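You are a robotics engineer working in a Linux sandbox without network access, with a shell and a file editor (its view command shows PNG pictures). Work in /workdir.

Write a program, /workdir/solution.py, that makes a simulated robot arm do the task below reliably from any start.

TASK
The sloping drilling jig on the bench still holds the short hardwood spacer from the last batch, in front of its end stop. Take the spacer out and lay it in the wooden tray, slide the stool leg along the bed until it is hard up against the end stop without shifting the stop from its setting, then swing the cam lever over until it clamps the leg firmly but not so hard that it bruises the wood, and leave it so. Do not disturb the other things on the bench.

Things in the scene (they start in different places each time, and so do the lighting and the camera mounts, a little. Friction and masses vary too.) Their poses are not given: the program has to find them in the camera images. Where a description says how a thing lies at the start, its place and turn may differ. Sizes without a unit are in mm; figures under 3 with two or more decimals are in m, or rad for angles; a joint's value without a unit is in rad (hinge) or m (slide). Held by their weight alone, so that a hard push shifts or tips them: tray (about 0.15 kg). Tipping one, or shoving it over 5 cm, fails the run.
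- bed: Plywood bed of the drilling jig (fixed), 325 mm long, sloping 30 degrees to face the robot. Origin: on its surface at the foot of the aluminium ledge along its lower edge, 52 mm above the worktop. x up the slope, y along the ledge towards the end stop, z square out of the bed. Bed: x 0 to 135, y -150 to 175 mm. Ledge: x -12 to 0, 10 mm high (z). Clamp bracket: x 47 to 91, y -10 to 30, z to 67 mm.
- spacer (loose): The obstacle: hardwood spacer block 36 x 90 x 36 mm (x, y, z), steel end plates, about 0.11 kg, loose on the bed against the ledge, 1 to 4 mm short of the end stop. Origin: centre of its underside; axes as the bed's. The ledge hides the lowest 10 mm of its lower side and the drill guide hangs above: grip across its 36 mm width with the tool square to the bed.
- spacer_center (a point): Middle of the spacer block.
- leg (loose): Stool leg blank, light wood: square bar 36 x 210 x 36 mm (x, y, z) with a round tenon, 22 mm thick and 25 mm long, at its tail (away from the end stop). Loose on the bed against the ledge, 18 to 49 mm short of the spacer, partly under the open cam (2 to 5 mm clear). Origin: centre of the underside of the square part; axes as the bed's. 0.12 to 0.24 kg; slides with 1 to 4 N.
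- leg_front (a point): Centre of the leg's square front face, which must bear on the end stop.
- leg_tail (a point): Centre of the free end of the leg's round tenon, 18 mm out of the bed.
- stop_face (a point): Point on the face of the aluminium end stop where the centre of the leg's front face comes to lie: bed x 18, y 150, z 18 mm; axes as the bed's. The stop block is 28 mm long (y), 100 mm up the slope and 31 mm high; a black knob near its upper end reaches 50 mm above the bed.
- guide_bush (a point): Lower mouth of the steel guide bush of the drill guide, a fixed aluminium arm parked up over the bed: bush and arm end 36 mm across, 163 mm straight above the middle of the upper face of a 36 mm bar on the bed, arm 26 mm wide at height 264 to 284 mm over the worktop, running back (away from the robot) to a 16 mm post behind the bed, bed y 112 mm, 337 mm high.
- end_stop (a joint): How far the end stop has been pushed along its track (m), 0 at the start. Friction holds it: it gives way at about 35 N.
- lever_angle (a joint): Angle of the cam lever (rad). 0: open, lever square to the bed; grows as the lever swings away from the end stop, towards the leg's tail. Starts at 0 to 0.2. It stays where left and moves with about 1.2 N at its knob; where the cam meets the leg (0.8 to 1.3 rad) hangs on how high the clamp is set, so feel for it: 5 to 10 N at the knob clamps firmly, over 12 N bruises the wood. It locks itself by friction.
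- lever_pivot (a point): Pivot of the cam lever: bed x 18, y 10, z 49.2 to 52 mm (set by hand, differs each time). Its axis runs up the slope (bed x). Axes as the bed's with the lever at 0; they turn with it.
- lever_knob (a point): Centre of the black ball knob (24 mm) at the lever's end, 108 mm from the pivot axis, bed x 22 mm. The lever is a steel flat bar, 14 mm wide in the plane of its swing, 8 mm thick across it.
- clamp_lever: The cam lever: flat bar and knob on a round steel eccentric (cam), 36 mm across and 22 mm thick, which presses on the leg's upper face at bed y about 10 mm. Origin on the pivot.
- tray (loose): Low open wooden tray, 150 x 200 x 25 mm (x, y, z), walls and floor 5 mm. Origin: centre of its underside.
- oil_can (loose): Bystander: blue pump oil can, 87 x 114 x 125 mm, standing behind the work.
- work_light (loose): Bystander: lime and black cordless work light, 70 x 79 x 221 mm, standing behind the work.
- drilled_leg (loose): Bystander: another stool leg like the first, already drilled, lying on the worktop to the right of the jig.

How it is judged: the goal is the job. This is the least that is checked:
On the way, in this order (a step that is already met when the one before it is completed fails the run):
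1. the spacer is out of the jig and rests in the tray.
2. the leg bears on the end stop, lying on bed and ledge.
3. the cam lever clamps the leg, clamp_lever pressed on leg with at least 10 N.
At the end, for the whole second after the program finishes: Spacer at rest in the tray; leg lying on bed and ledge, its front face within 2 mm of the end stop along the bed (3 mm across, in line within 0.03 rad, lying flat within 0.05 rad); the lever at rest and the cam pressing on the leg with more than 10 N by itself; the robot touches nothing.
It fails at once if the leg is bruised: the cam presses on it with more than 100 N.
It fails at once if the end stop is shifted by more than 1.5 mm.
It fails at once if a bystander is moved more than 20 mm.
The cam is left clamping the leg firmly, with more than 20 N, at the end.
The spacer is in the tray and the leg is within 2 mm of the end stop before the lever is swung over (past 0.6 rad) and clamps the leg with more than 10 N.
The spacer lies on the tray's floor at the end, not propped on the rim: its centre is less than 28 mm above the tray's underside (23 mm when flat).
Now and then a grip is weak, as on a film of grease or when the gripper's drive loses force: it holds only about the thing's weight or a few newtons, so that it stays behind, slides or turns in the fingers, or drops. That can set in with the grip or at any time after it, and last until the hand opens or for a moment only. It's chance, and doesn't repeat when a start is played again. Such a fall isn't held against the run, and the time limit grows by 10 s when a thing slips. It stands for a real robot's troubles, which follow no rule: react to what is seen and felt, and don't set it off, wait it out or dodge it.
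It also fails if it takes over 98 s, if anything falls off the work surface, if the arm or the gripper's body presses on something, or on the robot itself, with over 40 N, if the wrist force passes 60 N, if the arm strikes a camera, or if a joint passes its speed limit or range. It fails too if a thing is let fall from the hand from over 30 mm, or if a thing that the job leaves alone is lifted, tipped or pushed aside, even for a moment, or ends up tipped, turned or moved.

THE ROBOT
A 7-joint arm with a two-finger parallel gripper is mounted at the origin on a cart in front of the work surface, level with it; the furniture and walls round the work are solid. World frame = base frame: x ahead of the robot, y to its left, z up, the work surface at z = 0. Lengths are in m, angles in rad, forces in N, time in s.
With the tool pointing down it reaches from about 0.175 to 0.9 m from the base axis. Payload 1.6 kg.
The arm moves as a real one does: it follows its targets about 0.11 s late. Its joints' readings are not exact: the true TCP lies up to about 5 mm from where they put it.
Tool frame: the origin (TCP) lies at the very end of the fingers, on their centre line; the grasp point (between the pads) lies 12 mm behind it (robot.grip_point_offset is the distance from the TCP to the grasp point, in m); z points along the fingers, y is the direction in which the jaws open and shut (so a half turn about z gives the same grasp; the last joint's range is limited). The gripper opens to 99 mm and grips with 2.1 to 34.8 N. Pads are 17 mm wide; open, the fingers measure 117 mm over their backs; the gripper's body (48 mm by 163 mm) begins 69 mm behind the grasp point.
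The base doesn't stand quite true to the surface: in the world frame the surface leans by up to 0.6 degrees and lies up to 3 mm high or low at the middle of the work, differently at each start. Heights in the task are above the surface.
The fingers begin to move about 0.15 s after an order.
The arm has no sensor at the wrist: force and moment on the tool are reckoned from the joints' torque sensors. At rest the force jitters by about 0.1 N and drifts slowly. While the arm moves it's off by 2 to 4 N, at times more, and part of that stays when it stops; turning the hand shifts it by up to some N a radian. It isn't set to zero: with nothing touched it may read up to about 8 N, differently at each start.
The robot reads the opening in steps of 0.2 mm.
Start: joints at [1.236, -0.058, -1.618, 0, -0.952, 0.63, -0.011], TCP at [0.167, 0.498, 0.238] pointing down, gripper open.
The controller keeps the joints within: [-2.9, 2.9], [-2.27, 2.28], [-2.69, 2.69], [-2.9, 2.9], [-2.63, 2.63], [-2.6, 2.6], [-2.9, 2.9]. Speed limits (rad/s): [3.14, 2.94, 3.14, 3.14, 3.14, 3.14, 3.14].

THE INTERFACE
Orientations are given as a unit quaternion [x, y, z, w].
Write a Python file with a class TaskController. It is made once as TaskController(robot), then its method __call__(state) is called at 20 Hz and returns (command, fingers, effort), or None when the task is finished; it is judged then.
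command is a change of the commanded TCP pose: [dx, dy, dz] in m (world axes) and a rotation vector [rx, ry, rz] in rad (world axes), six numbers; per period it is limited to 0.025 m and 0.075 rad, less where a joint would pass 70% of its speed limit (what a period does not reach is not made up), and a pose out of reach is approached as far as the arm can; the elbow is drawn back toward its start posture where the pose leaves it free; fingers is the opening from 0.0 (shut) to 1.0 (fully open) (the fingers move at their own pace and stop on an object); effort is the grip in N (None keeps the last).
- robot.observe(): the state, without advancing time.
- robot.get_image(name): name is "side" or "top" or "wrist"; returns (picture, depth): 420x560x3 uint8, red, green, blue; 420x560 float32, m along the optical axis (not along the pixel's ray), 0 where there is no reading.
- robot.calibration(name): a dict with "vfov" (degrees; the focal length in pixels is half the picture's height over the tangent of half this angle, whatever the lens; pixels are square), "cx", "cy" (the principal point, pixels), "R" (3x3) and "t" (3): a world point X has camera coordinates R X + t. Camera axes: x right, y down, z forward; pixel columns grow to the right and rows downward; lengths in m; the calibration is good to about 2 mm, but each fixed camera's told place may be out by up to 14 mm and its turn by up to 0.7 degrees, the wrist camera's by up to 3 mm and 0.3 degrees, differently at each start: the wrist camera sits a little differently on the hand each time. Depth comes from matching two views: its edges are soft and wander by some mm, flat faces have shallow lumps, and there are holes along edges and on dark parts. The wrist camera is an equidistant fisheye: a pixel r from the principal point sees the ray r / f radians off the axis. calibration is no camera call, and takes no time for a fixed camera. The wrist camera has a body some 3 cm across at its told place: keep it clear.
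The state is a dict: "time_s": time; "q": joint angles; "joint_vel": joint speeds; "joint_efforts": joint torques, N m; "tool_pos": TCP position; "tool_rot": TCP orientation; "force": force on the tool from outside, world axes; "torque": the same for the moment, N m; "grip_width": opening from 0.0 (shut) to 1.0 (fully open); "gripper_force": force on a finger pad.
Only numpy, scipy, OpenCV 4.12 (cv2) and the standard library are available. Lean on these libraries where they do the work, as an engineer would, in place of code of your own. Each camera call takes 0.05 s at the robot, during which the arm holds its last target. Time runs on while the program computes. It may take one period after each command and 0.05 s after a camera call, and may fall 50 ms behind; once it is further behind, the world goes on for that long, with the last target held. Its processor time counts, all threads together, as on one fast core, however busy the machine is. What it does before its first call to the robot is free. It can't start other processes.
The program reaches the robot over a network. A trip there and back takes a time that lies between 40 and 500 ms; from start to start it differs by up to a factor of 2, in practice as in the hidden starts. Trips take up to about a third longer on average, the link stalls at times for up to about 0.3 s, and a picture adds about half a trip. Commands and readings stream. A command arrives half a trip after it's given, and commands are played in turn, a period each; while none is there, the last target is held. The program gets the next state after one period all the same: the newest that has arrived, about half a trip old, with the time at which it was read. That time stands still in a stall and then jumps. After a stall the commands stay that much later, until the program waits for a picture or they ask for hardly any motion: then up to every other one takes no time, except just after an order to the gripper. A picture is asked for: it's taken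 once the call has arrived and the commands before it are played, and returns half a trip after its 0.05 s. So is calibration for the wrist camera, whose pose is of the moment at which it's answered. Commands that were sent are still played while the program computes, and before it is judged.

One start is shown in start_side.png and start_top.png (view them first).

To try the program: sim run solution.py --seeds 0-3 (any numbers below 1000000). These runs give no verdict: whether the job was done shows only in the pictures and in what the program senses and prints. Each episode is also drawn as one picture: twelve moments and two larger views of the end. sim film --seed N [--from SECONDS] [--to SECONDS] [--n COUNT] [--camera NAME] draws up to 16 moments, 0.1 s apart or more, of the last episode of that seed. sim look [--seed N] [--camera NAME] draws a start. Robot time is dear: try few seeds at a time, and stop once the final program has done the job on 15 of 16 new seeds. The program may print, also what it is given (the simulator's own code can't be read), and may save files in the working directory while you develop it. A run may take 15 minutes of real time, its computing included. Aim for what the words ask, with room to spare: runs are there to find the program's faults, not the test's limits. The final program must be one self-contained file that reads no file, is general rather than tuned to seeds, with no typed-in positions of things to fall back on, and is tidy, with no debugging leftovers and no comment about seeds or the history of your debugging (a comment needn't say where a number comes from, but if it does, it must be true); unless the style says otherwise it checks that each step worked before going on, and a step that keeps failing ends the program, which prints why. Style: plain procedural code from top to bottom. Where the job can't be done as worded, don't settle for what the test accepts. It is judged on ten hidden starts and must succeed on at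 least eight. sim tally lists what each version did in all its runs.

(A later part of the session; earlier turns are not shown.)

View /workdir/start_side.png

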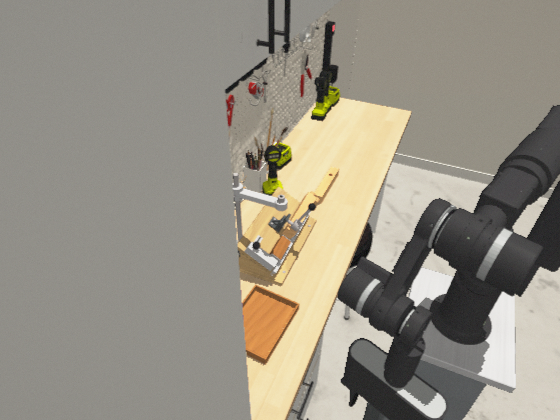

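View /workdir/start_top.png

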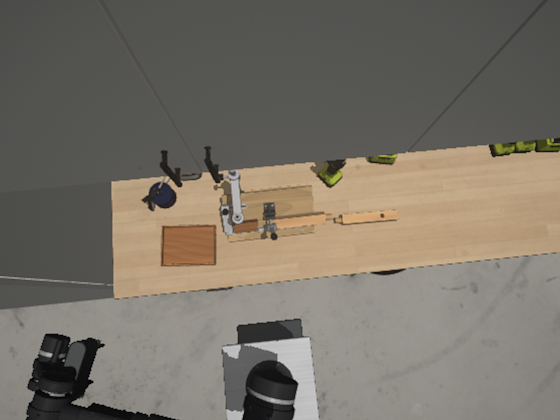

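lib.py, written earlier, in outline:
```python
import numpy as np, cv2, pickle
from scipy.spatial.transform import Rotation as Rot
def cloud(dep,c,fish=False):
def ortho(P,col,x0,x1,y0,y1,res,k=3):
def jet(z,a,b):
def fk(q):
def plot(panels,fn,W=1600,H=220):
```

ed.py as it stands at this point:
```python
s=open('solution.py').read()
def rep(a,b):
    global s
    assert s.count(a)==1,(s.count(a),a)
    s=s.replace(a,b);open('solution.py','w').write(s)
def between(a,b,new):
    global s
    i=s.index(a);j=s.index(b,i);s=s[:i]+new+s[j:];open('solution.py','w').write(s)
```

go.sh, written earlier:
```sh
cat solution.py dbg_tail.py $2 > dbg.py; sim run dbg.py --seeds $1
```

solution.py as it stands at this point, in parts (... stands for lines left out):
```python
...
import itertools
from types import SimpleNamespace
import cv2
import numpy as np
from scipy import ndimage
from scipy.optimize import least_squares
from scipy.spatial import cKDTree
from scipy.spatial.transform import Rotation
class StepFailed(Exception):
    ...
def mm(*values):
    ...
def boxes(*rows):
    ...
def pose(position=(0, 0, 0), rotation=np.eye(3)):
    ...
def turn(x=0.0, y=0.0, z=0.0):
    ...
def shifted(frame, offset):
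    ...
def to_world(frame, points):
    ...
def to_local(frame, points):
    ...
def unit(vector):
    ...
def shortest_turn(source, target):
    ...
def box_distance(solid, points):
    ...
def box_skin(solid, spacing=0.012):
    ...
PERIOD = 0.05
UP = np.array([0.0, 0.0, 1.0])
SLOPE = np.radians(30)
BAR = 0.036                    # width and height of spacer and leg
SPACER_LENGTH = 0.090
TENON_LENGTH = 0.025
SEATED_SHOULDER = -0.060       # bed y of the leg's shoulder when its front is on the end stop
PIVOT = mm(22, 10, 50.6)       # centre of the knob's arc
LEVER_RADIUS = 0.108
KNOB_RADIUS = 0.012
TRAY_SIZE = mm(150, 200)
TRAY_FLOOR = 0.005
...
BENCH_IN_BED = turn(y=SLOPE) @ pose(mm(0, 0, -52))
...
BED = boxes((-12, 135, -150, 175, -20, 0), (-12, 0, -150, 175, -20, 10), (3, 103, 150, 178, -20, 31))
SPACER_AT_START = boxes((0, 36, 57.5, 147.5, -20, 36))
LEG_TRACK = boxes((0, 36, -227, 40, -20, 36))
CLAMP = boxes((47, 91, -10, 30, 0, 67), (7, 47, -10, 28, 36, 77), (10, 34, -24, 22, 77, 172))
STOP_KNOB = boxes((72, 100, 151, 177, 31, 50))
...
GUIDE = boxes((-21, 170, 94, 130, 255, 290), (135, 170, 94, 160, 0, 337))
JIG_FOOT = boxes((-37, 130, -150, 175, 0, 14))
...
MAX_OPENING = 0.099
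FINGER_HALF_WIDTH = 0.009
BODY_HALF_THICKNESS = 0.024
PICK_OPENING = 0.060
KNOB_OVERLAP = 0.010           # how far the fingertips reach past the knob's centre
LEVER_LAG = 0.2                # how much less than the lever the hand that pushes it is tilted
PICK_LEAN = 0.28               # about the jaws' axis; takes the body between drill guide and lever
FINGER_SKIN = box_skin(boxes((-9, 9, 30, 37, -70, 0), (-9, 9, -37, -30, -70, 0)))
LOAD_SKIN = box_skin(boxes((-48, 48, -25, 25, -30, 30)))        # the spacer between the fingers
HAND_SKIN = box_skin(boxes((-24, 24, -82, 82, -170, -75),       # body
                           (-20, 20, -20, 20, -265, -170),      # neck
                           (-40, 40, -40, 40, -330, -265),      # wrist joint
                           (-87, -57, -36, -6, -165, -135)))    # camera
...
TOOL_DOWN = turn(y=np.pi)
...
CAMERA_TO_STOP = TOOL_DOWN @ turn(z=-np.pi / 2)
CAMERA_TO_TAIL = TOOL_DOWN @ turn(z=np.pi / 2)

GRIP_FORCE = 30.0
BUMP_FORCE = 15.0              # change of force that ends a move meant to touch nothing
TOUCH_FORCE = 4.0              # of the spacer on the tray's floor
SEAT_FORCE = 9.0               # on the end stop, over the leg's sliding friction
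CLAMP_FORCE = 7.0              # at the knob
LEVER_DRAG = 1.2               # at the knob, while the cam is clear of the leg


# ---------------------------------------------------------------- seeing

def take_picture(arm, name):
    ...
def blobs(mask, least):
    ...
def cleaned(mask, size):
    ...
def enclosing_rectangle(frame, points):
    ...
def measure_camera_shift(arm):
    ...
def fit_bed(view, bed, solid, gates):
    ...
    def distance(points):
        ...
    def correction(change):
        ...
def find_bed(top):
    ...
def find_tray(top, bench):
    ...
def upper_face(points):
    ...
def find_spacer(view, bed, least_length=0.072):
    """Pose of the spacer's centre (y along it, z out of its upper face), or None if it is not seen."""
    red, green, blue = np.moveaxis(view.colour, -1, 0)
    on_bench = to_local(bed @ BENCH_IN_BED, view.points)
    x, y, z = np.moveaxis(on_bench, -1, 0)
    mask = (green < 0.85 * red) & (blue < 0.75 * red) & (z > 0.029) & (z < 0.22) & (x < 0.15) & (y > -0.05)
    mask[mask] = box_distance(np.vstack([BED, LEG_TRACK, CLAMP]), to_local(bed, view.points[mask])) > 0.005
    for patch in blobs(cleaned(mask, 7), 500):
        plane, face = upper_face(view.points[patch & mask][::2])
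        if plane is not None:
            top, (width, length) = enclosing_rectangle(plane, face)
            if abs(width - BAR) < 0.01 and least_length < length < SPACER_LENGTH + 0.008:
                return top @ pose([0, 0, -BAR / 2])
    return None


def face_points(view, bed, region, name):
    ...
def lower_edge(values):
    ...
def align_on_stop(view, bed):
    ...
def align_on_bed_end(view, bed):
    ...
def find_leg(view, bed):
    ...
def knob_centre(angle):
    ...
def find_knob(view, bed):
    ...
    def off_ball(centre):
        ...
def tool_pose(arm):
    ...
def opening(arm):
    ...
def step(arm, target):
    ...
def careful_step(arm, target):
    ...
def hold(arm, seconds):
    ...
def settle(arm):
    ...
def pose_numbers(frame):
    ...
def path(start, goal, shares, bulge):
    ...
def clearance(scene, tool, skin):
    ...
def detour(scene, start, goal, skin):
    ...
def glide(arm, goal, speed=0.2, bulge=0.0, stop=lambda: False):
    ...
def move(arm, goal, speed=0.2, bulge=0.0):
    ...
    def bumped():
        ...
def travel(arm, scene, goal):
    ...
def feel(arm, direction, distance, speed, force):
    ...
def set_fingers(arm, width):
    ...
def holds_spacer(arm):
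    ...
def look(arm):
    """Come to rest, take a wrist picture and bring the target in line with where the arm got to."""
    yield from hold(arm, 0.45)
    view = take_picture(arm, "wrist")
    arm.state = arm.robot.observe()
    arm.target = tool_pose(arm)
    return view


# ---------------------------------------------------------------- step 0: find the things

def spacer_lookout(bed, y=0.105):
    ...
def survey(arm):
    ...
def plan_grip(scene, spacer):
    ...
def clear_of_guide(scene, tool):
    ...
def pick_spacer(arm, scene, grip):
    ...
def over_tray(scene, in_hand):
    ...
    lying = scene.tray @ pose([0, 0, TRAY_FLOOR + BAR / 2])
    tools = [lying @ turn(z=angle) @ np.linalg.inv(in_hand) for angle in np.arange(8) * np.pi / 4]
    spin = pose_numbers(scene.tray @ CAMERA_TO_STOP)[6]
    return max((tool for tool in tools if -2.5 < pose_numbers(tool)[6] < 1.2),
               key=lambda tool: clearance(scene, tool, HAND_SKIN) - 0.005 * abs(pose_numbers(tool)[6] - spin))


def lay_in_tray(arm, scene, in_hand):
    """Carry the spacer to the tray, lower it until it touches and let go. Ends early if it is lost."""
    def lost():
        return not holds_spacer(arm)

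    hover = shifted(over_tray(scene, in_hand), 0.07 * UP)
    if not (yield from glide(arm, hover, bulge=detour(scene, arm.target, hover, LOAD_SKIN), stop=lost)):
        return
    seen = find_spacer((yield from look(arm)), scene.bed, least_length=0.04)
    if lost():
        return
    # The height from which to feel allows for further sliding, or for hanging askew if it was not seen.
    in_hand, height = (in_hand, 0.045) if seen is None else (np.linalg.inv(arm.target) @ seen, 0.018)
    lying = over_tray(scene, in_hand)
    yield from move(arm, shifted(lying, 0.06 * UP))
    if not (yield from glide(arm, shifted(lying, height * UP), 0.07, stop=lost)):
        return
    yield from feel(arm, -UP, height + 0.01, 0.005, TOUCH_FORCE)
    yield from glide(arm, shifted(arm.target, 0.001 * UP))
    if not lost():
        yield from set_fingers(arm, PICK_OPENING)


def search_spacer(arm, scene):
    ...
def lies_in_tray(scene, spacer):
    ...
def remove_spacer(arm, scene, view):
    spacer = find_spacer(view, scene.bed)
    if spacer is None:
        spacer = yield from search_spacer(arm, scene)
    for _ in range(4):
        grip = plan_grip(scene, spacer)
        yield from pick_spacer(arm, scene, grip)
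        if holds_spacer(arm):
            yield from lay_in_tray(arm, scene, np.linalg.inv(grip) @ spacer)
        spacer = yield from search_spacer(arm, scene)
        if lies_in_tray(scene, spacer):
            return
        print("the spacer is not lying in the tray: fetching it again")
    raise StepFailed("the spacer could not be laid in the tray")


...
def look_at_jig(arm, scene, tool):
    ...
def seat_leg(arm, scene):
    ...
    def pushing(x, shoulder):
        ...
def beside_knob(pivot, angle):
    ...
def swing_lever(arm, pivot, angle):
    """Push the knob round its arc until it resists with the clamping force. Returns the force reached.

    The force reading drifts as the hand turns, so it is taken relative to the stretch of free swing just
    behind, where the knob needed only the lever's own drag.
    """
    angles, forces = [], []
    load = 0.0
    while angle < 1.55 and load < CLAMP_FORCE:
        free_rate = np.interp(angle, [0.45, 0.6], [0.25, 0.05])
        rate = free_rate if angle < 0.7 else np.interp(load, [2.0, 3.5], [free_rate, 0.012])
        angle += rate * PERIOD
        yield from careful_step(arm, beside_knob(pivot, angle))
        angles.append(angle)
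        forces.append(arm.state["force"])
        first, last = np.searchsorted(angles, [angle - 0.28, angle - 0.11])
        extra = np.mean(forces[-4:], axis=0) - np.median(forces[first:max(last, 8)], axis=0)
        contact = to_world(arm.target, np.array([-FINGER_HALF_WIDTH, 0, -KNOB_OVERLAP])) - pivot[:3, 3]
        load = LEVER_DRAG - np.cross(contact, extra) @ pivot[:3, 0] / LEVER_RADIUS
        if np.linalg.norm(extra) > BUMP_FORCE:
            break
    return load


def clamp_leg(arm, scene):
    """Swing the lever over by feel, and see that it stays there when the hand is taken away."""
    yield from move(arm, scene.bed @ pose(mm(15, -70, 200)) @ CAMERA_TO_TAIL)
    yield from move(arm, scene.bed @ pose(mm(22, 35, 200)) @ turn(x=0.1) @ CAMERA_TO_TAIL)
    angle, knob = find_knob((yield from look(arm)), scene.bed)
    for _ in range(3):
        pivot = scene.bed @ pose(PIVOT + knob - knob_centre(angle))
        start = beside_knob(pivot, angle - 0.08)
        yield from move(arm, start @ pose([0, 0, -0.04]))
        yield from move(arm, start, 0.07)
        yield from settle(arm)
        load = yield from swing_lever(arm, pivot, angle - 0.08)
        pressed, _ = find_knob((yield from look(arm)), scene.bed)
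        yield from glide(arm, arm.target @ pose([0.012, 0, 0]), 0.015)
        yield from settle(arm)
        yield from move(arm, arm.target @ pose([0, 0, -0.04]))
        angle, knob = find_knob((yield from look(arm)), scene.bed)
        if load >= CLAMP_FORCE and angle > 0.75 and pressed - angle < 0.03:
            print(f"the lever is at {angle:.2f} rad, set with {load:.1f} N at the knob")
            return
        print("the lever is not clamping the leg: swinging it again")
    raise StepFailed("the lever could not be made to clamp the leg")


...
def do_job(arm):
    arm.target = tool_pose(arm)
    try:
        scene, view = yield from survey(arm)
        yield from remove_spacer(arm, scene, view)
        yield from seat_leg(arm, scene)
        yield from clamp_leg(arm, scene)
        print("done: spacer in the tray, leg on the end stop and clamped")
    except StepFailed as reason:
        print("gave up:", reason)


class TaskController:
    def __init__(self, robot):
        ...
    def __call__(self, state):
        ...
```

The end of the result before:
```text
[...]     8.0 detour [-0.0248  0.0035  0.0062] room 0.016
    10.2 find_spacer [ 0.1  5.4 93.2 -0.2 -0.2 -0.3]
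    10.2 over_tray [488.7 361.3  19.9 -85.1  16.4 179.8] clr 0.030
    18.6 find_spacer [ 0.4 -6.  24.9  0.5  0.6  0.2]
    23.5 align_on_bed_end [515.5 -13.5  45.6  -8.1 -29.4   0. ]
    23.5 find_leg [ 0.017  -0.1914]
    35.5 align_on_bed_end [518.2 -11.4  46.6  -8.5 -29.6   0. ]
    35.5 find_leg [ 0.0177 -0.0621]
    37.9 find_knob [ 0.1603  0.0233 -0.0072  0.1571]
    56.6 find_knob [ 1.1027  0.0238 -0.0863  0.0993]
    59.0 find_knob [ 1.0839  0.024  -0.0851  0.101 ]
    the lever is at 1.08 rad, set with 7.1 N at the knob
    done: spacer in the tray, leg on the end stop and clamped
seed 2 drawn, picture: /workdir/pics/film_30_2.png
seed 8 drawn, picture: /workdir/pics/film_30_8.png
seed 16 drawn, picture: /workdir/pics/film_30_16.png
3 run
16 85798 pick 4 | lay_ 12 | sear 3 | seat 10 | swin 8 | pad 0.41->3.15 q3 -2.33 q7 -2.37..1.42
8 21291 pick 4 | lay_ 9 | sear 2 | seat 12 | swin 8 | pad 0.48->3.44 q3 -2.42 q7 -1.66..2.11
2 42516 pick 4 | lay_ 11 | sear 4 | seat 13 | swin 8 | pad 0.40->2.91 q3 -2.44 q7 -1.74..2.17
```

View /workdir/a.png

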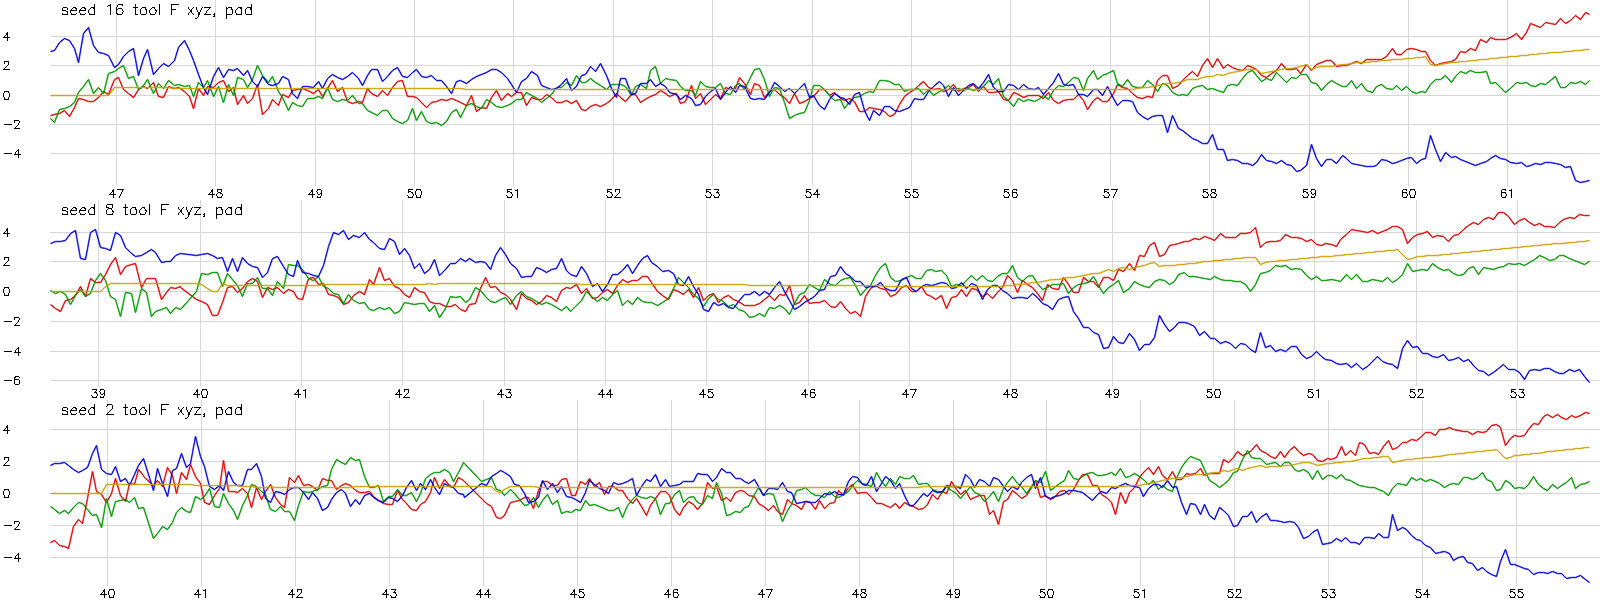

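```bash
cd /workdir; cat > x_creep.py <<'E'
_cl=clamp_leg
def clamp_leg(arm,scene):
    yield from _cl(arm,scene)
    for t in (1,3):
        yield from hold(arm,t); a,k=find_knob((yield from look(arm)),scene.bed)
    up=arm.target
    pivot = scene.bed @ pose(PIVOT + k - knob_centre(a))
    yield from move(arm,beside_knob(pivot,a-.03),.06); find_knob((yield from look(arm)),scene.bed)
    yield from move(arm,up)
    yield from move(arm, scene.bed @ pose(mm(22, 35, 200)) @ turn(x=0.1) @ CAMERA_TO_TAIL)
    yield from look(arm)
E
cat > t2.py <<'E'
from lib import *
import solution as S,sys
from types import SimpleNamespace as NS
LOG,V,SC=pickle.load(open('data/r_%s.pkl'%sys.argv[1],'rb'))
v=NS(**V[int(sys.argv[2])]);v.colour=v.colour.astype(np.float32)
er=S.enclosing_rectangle
def e2(*a): r=er(*a);print('rect',r[1],len(a[1]));return r
S.enclosing_rectangle=e2
bl=S.blobs
def b2(m,n): cv2.imwrite('c.png',np.hstack([v.colour[...,::-1],v.colour[...,::-1]*m[...,None],jet(np.nan_to_num(v.points[...,2]),0,.15)]));return bl(m,n)
S.blobs=b2
print(S.find_spacer(v,v.bed,.04))
E
python3 t2.py 85798 3; sh go.sh 7 x_creep.py | grep -v -E "plan_grip|over_tray|align"
```

View /workdir/c.png

View /workdir/pics/film_30_16.png

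```text
rect [0.055  0.0745] 5281
None
seed 7: ran (68.11 s, 0.7 s of it while the program computed)
  peaks (forces smoothed over 0.04 s; joint_speed as a share of its limit): {'wrist_N': 14.41, 'joint_speed': 0.46}
  printed:
    0.0 measure_camera_shift [-0.0011 -0.0011 -0.    ]
    key 83420
    4.1 find_spacer [ 17.9 104.3  18.   -0.3   0.1  -0.2]
    8.3 detour [0. 0. 0.] room 0.016
    10.7 find_spacer [ 0.5  5.1 93.8 -0.6 -0.2 -0.4]
    19.0 find_spacer [ 0.6 -6.7 25.9  0.7 -0.3  0.1]
    23.7 find_leg [ 0.0174 -0.1784]
    35.6 find_leg [ 0.0181 -0.0622]
    38.0 find_knob [ 0.1328  0.0247 -0.0043  0.1576]
    54.7 find_knob [ 1.1272  0.0245 -0.0884  0.0974]
    57.0 find_knob [ 1.1171  0.0245 -0.0873  0.098 ]
    the lever is at 1.12 rad, set with 7.0 N at the knob
    58.7 find_knob [ 1.1183  0.0247 -0.0877  0.0981]
    62.5 find_knob [ 1.1177  0.025  -0.0877  0.0982]
    63.9 find_knob [ 1.1217  0.0245 -0.0881  0.0979]
    done: spacer in the tray, leg on the end stop and clamped
seed 7 drawn, picture: /workdir/pics/film_31_7.png
1 run
7 83420 pick 4 | lay_ 12 | sear 2 | seat 14 | swin 8 | pad 0.39->2.46 q3 -2.30 q7 -1.98..1.97
[ WARN:0@0.243] global loadsave.cpp:1063 imwrite_ Unsupported depth image for selected encoder is fallbacked to CV_8U.
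```

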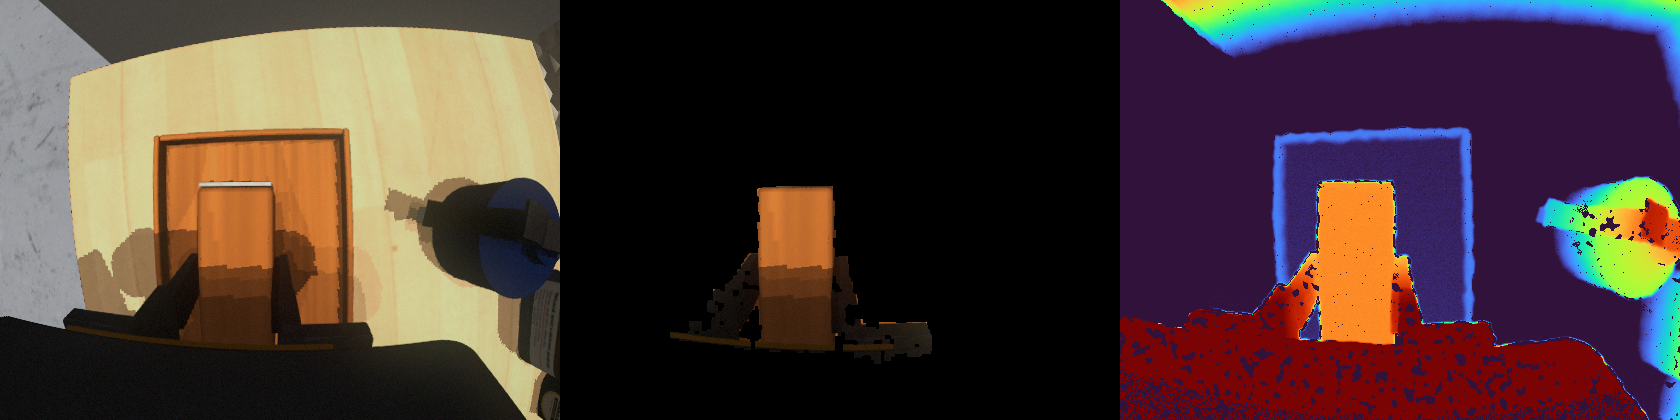

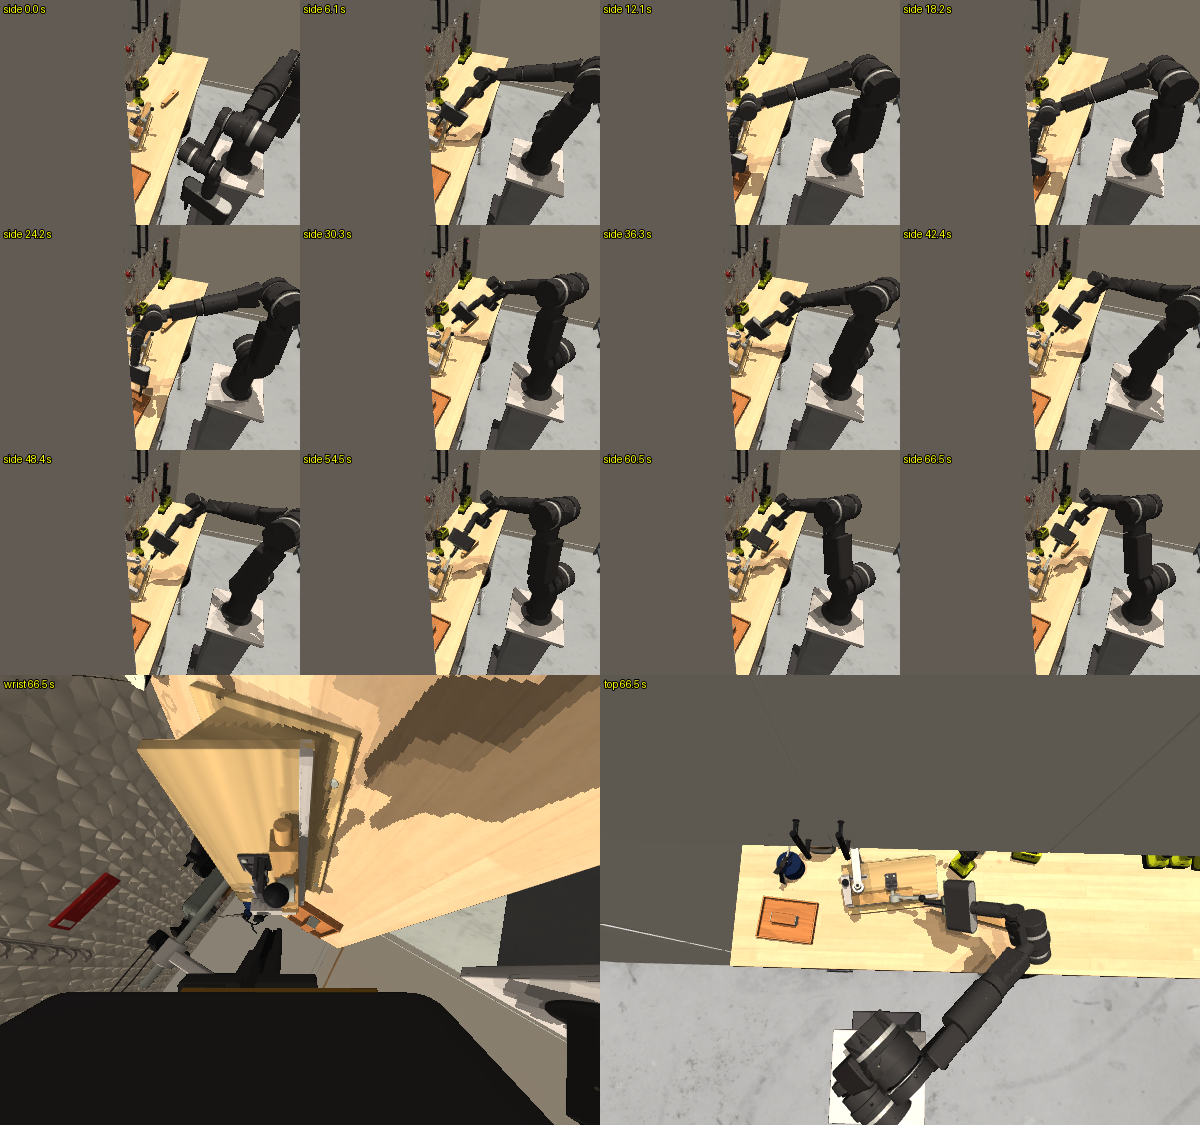

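```bash
cd /workdir; cat > t3.py <<'E'
from lib import *
import solution as S
from scipy.interpolate import griddata
from types import SimpleNamespace as NS
LOG,V,SC=pickle.load(open('data/r_83420.pkl','rb'))
print([v['t'] for v in V])
a,b=V[7],V[-1]
A,B=(v['colour'].astype(np.float32).mean(2) for v in (a,b))
X=S.to_local(a['bed'],a['points'])
def px(p): return np.unravel_index(np.nanargmin(np.linalg.norm(X-np.array(p)*1e-3,axis=-1)),A.shape)
for n,p in [('track end',(85,97,0)),('stop upper',(70,150,28)),('stop lower',(5,160,31)),('ledge end',(-6,173,10)),('bracket bolt',(84,22,8))]:
    r,c=px(p);f=lambda I,k:cv2.resize(I[r-k:r+k,c-k:c+k],None,fx=10,fy=10,interpolation=cv2.INTER_CUBIC)
    m=cv2.minMaxLoc(cv2.matchTemplate(f(B,12),f(A,8),cv2.TM_CCOEFF_NORMED));print(n,(r,c),np.array(m[3])/10-4,round(m[1],3))
cv2.imwrite('c.png',cv2.resize(np.hstack([v['colour'][20:330,150:340,::-1] for v in (a,b)]),None,fx=3.5,fy=3.5,interpolation=cv2.INTER_CUBIC))
E
python3 t3.py
python3 - <<'E'
from ed import *
rep("""    mask = (green < 0.85 * red) & (blue < 0.75 * red) & (z > 0.029) & (z < 0.22) & (x < 0.15) & (y > -0.05)
""","""    mask = (green < 0.85 * red) & (blue < 0.75 * red) & ~view.on_hand
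    mask &= (z > 0.029) & (z < 0.22) & (x < 0.15) & (y > -0.05)
""")
rep("""    arm.target = tool_pose(arm)
    return view
""","""    arm.target = tool_pose(arm)
    x, y, z = np.moveaxis(to_local(arm.target, view.points), -1, 0)
    on_fingers = (abs(x) < 0.016) & (abs(abs(y) - opening(arm) / 2 - 0.006) < 0.007) & (z < 0.004)
    view.on_hand = on_fingers | (z < -0.06)
    return view
""")
rep("""        if np.linalg.norm(extra) > BUMP_FORCE:""","""        load += np.clip(2 * arm.state["gripper_force"] - load, -2.5, 2.5) / 2
        if np.linalg.norm(extra) > BUMP_FORCE:""")
rep("""    behind, where the knob needed only the lever's own drag.
""","""    behind, where the knob needed only the lever's own drag. The two fingers share the load, so their own
    reading gives a second, quieter measure, which is averaged in as far as the two agree.
""")
rep("CLAMP_FORCE = 7.0 ","CLAMP_FORCE = 7.3 ")
rep("pressed - angle < 0.03","pressed - angle < 0.04")
E
cat > x_drop.py <<'E'
# development only: lose the spacer on purpose at a chosen place, to exercise the recovery
DROP={'46587':('lift',0),'47388':('y',.11),'24706':('y',.19),'43497':('y',.27),'92178':('above',0),'88767':('y',.15),'63890':('out',0),'72280':('y',.22)}
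def HOOK(s,r,tag):
    kind,y0=DROP[SC['k']]
    if 'bed' not in SC: return r
    p=to_local(SC['bed'],s.arm.target[:3,3])
    if 'n' not in SC and holds_spacer(s.arm) and {'lift':p[2]>.019,'above':p[2]>.045,'out':p[0]<.012,'y':p[1]>y0 and 'lay_in_tray' in tag}[kind]:
        SC['n']=10;print(now(),'FORCED DROP',p)
    if SC.get('n',0)>0:
        SC['n']-=1;return r[0],.47,r[2]
    return r
E
sh go.sh 0,1,4,5 x_drop.py | grep -v -E "align|camera_shift|find_leg"
```

View /workdir/c.png

```text
['0.0', '0.0', '3.8', '10.4', '18.7', '23.4', '35.4', '37.8', '54.4', '56.7', '58.4', '62.2', '63.6', '66.4']
track end (np.int64(221), np.int64(209)) [-1.2  0.1] 0.981
stop upper (np.int64(267), np.int64(212)) [-0.3  0.3] 0.981
stop lower (np.int64(280), np.int64(273)) [-1.   0.1] 0.994
ledge end (np.int64(279), np.int64(285)) [-1.   0.1] 0.997
bracket bolt (np.int64(160), np.int64(204)) [-1.4  0.2] 0.988
seed 0: ran (71.83 s, 0.95 s of it while the program computed)
  peaks (forces smoothed over 0.04 s; joint_speed as a share of its limit): {'wrist_N': 14.7, 'joint_speed': 0.45}
  printed:
    key 46587
    4.3 find_spacer [ 16.4 105.2  17.7  -0.1   0.3  -0.1]
    4.3 plan_grip [ 16.4 105.2  17.7 -90.2  15.9 179.7] clr 0.009
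    7.5 FORCED DROP [0.0164 0.1045 0.0202]
    11.1 find_spacer [ 16.7 104.2  17.6   1.   -0.2  -0.3]
    the spacer is not lying in the tray: fetching it again
    11.1 plan_grip [  16.7  104.2   17.6  -88.9   15.7 -179.8] clr 0.008
    14.9 over_tray [ 517.8  327.6   26.1 -102.6   15.9  179.7] clr 0.030
    14.9 detour [0. 0. 0.] room 0.016
    17.1 find_spacer [ 0.2  4.3 92.9 -0.1  0.3 -0.2]
    17.1 over_tray [ 516.2  323.2   26.2 -102.4   16.  -180. ] clr 0.030
    26.1 find_spacer [-0.8 -5.1 24.8 -0.6  0.5 -0. ]
    45.5 find_knob [0.0642 0.0237 0.0031 0.1575]
    67.8 find_knob [ 1.2671  0.0226 -0.0937  0.0831]
    70.4 find_knob [ 1.249   0.0228 -0.0929  0.0849]
    the lever is at 1.25 rad, set with 7.3 N at the knob
    done: spacer in the tray, leg on the end stop and clamped
seed 1: ran (13.45 s, 0.59 s of it while the program computed)
  peaks (forces smoothed over 0.04 s; joint_speed as a share of its limit): {'wrist_N': 1.72, 'joint_speed': 0.41}
  printed:
    key 47388
    4.3 find_spacer [ 18.  104.7  17.8  -0.5   0.3  -0.2]
    4.3 plan_grip [ 18.  104.7  17.8 -90.6  15.8 179.7] clr 0.010
    8.8 over_tray [453.6 400.   20.  -96.2  15.6 179.4] clr 0.030
    8.8 detour [0. 0. 0.] room 0.016
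    9.0 FORCED DROP [-0.0275  0.1163  0.0768]
    11.9 find_spacer [255.4 -19.2  48.9   3.3 -31.3  43.1]
    the spacer is not lying in the tray: fetching it again
    gave up: there is no room to grip the spacer where it lies
seed 4: ran (72.79 s, 0.78 s of it while the program computed)
  peaks (forces smoothed over 0.04 s; joint_speed as a share of its limit): {'wrist_N': 14.58, 'joint_speed': 0.47}
  printed:
    key 24706
    4.0 find_spacer [ 17.9 102.9  17.8   0.   -0.2  -0.2]
    4.0 plan_grip [  17.9  102.9   17.8  -89.9   15.9 -179.8] clr 0.011
    8.5 over_tray [499.1 361.5  19.2 -81.7  15.7 179.3] clr 0.030
    8.5 detour [0. 0. 0.] room 0.015
    9.1 FORCED DROP [-0.0424  0.195   0.0811]
    11.8 find_spacer [ -41.6 -152.6   19.3  -36.7   -0.7   -0.4]
    the spacer is not lying in the tray: fetching it again
    11.8 plan_grip [ -41.6 -152.6   19.3 -126.5   15.6 -179.3] clr 0.026
    16.1 over_tray [499.1 361.5  19.2 -81.7  15.7 179.3] clr 0.030
    18.0 find_spacer [-0.4  5.  93.2 -1.   0.5  0.2]
    18.0 over_tray [499.4 356.2  19.3 -80.5  15.5 179.8] clr 0.030
    26.2 find_spacer [ 0.2 -9.7 25.1  1.1 -0.2  0. ]
    45.6 find_knob [ 0.0972  0.0241 -0.0005  0.1586]
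    68.9 find_knob [ 1.327   0.0232 -0.0936  0.0764]
    71.4 find_knob [ 1.3066  0.0235 -0.0928  0.0784]
    the lever is at 1.31 rad, set with 7.3 N at the knob
    done: spacer in the tray, leg on the end stop and clamped
seed 5: ran (77.28 s, 0.82 s of it while the program computed)
  peaks (forces smoothed over 0.04 s; joint_speed as a share of its limit): {'wrist_N': 12.45, 'joint_speed': 0.62}
  printed:
    key 43497
    4.0 find_spacer [ 18.4 103.6  18.    0.2   0.   -0.1]
    4.0 plan_grip [ 18.4 103.6  18.  -89.8  15.9 180. ] clr 0.010
    8.3 over_tray [484.6 415.3  20.5 -95.2  16.4 179.7] clr 0.030
    8.3 detour [-0.025   0.0001  0.0063] room 0.016
    9.2 FORCED DROP [-0.0265  0.2824  0.0762]
    12.0 find_spacer None
    12.0 detour [-0.025   0.0001  0.0063] room 0.030
    14.2 find_spacer [-113.8 -158.8   18.3   48.9   -0.5   -0.2]
    the spacer is not lying in the tray: fetching it again
    14.2 plan_grip [-113.8 -158.8   18.3  138.8   16.2  179.5] clr 0.030
    20.9 over_tray [484.6 415.3  20.5 -95.2  16.4 179.7] clr 0.030
    24.5 find_spacer [ 0.6 12.1 94.5 -1.1 -0.8 -0. ]
    24.5 over_tray [482.9 403.4  19.  -94.4  16.4 178.9] clr 0.030
    33.1 find_spacer [-0.3 -4.2 23.8  0.2 -0.4 -0.1]
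    52.5 find_knob [ 0.1266  0.023  -0.0037  0.1583]
    73.4 find_knob [ 1.2581  0.0231 -0.092   0.0836]
    75.8 find_knob [ 1.2403  0.0235 -0.091   0.0852]
    the lever is at 1.24 rad, set with 7.3 N at the knob
    done: spacer in the tray, leg on the end stop and clamped
seed 0 drawn, picture: /workdir/pics/film_35_0.png
seed 1 drawn, picture: /workdir/pics/film_35_1.png
seed 4 drawn, picture: /workdir/pics/film_35_4.png
seed 5 drawn, picture: /workdir/pics/film_35_5.png
4 run
0 46587 pick 4 | sear 2 | pick 4 | lay_ 12 | sear 3 | seat 14 | swin 8 | pad 0.36->3.55 q3 -2.37 q7 -1.64..2.38
1 47388 pick 4 | lay_ 2 | sear 3 q3 -2.20 q7 -2.11..-0.01
4 24706 pick 14 | lay_ 3 | sear 4 | pick 6 | lay_ 11 | sear 3 | seat 14 | swin 7 | pad 0.37->3.72 q3 -2.38 q7 -1.81..2.20
5 43497 pick 4 | lay_ 3 | sear 3 | pick 4 | lay_ 13 | sear 3 | seat 13 | swin 7 | pad 0.48->3.85 q3 -2.48 q7 -2.05..1.99
```

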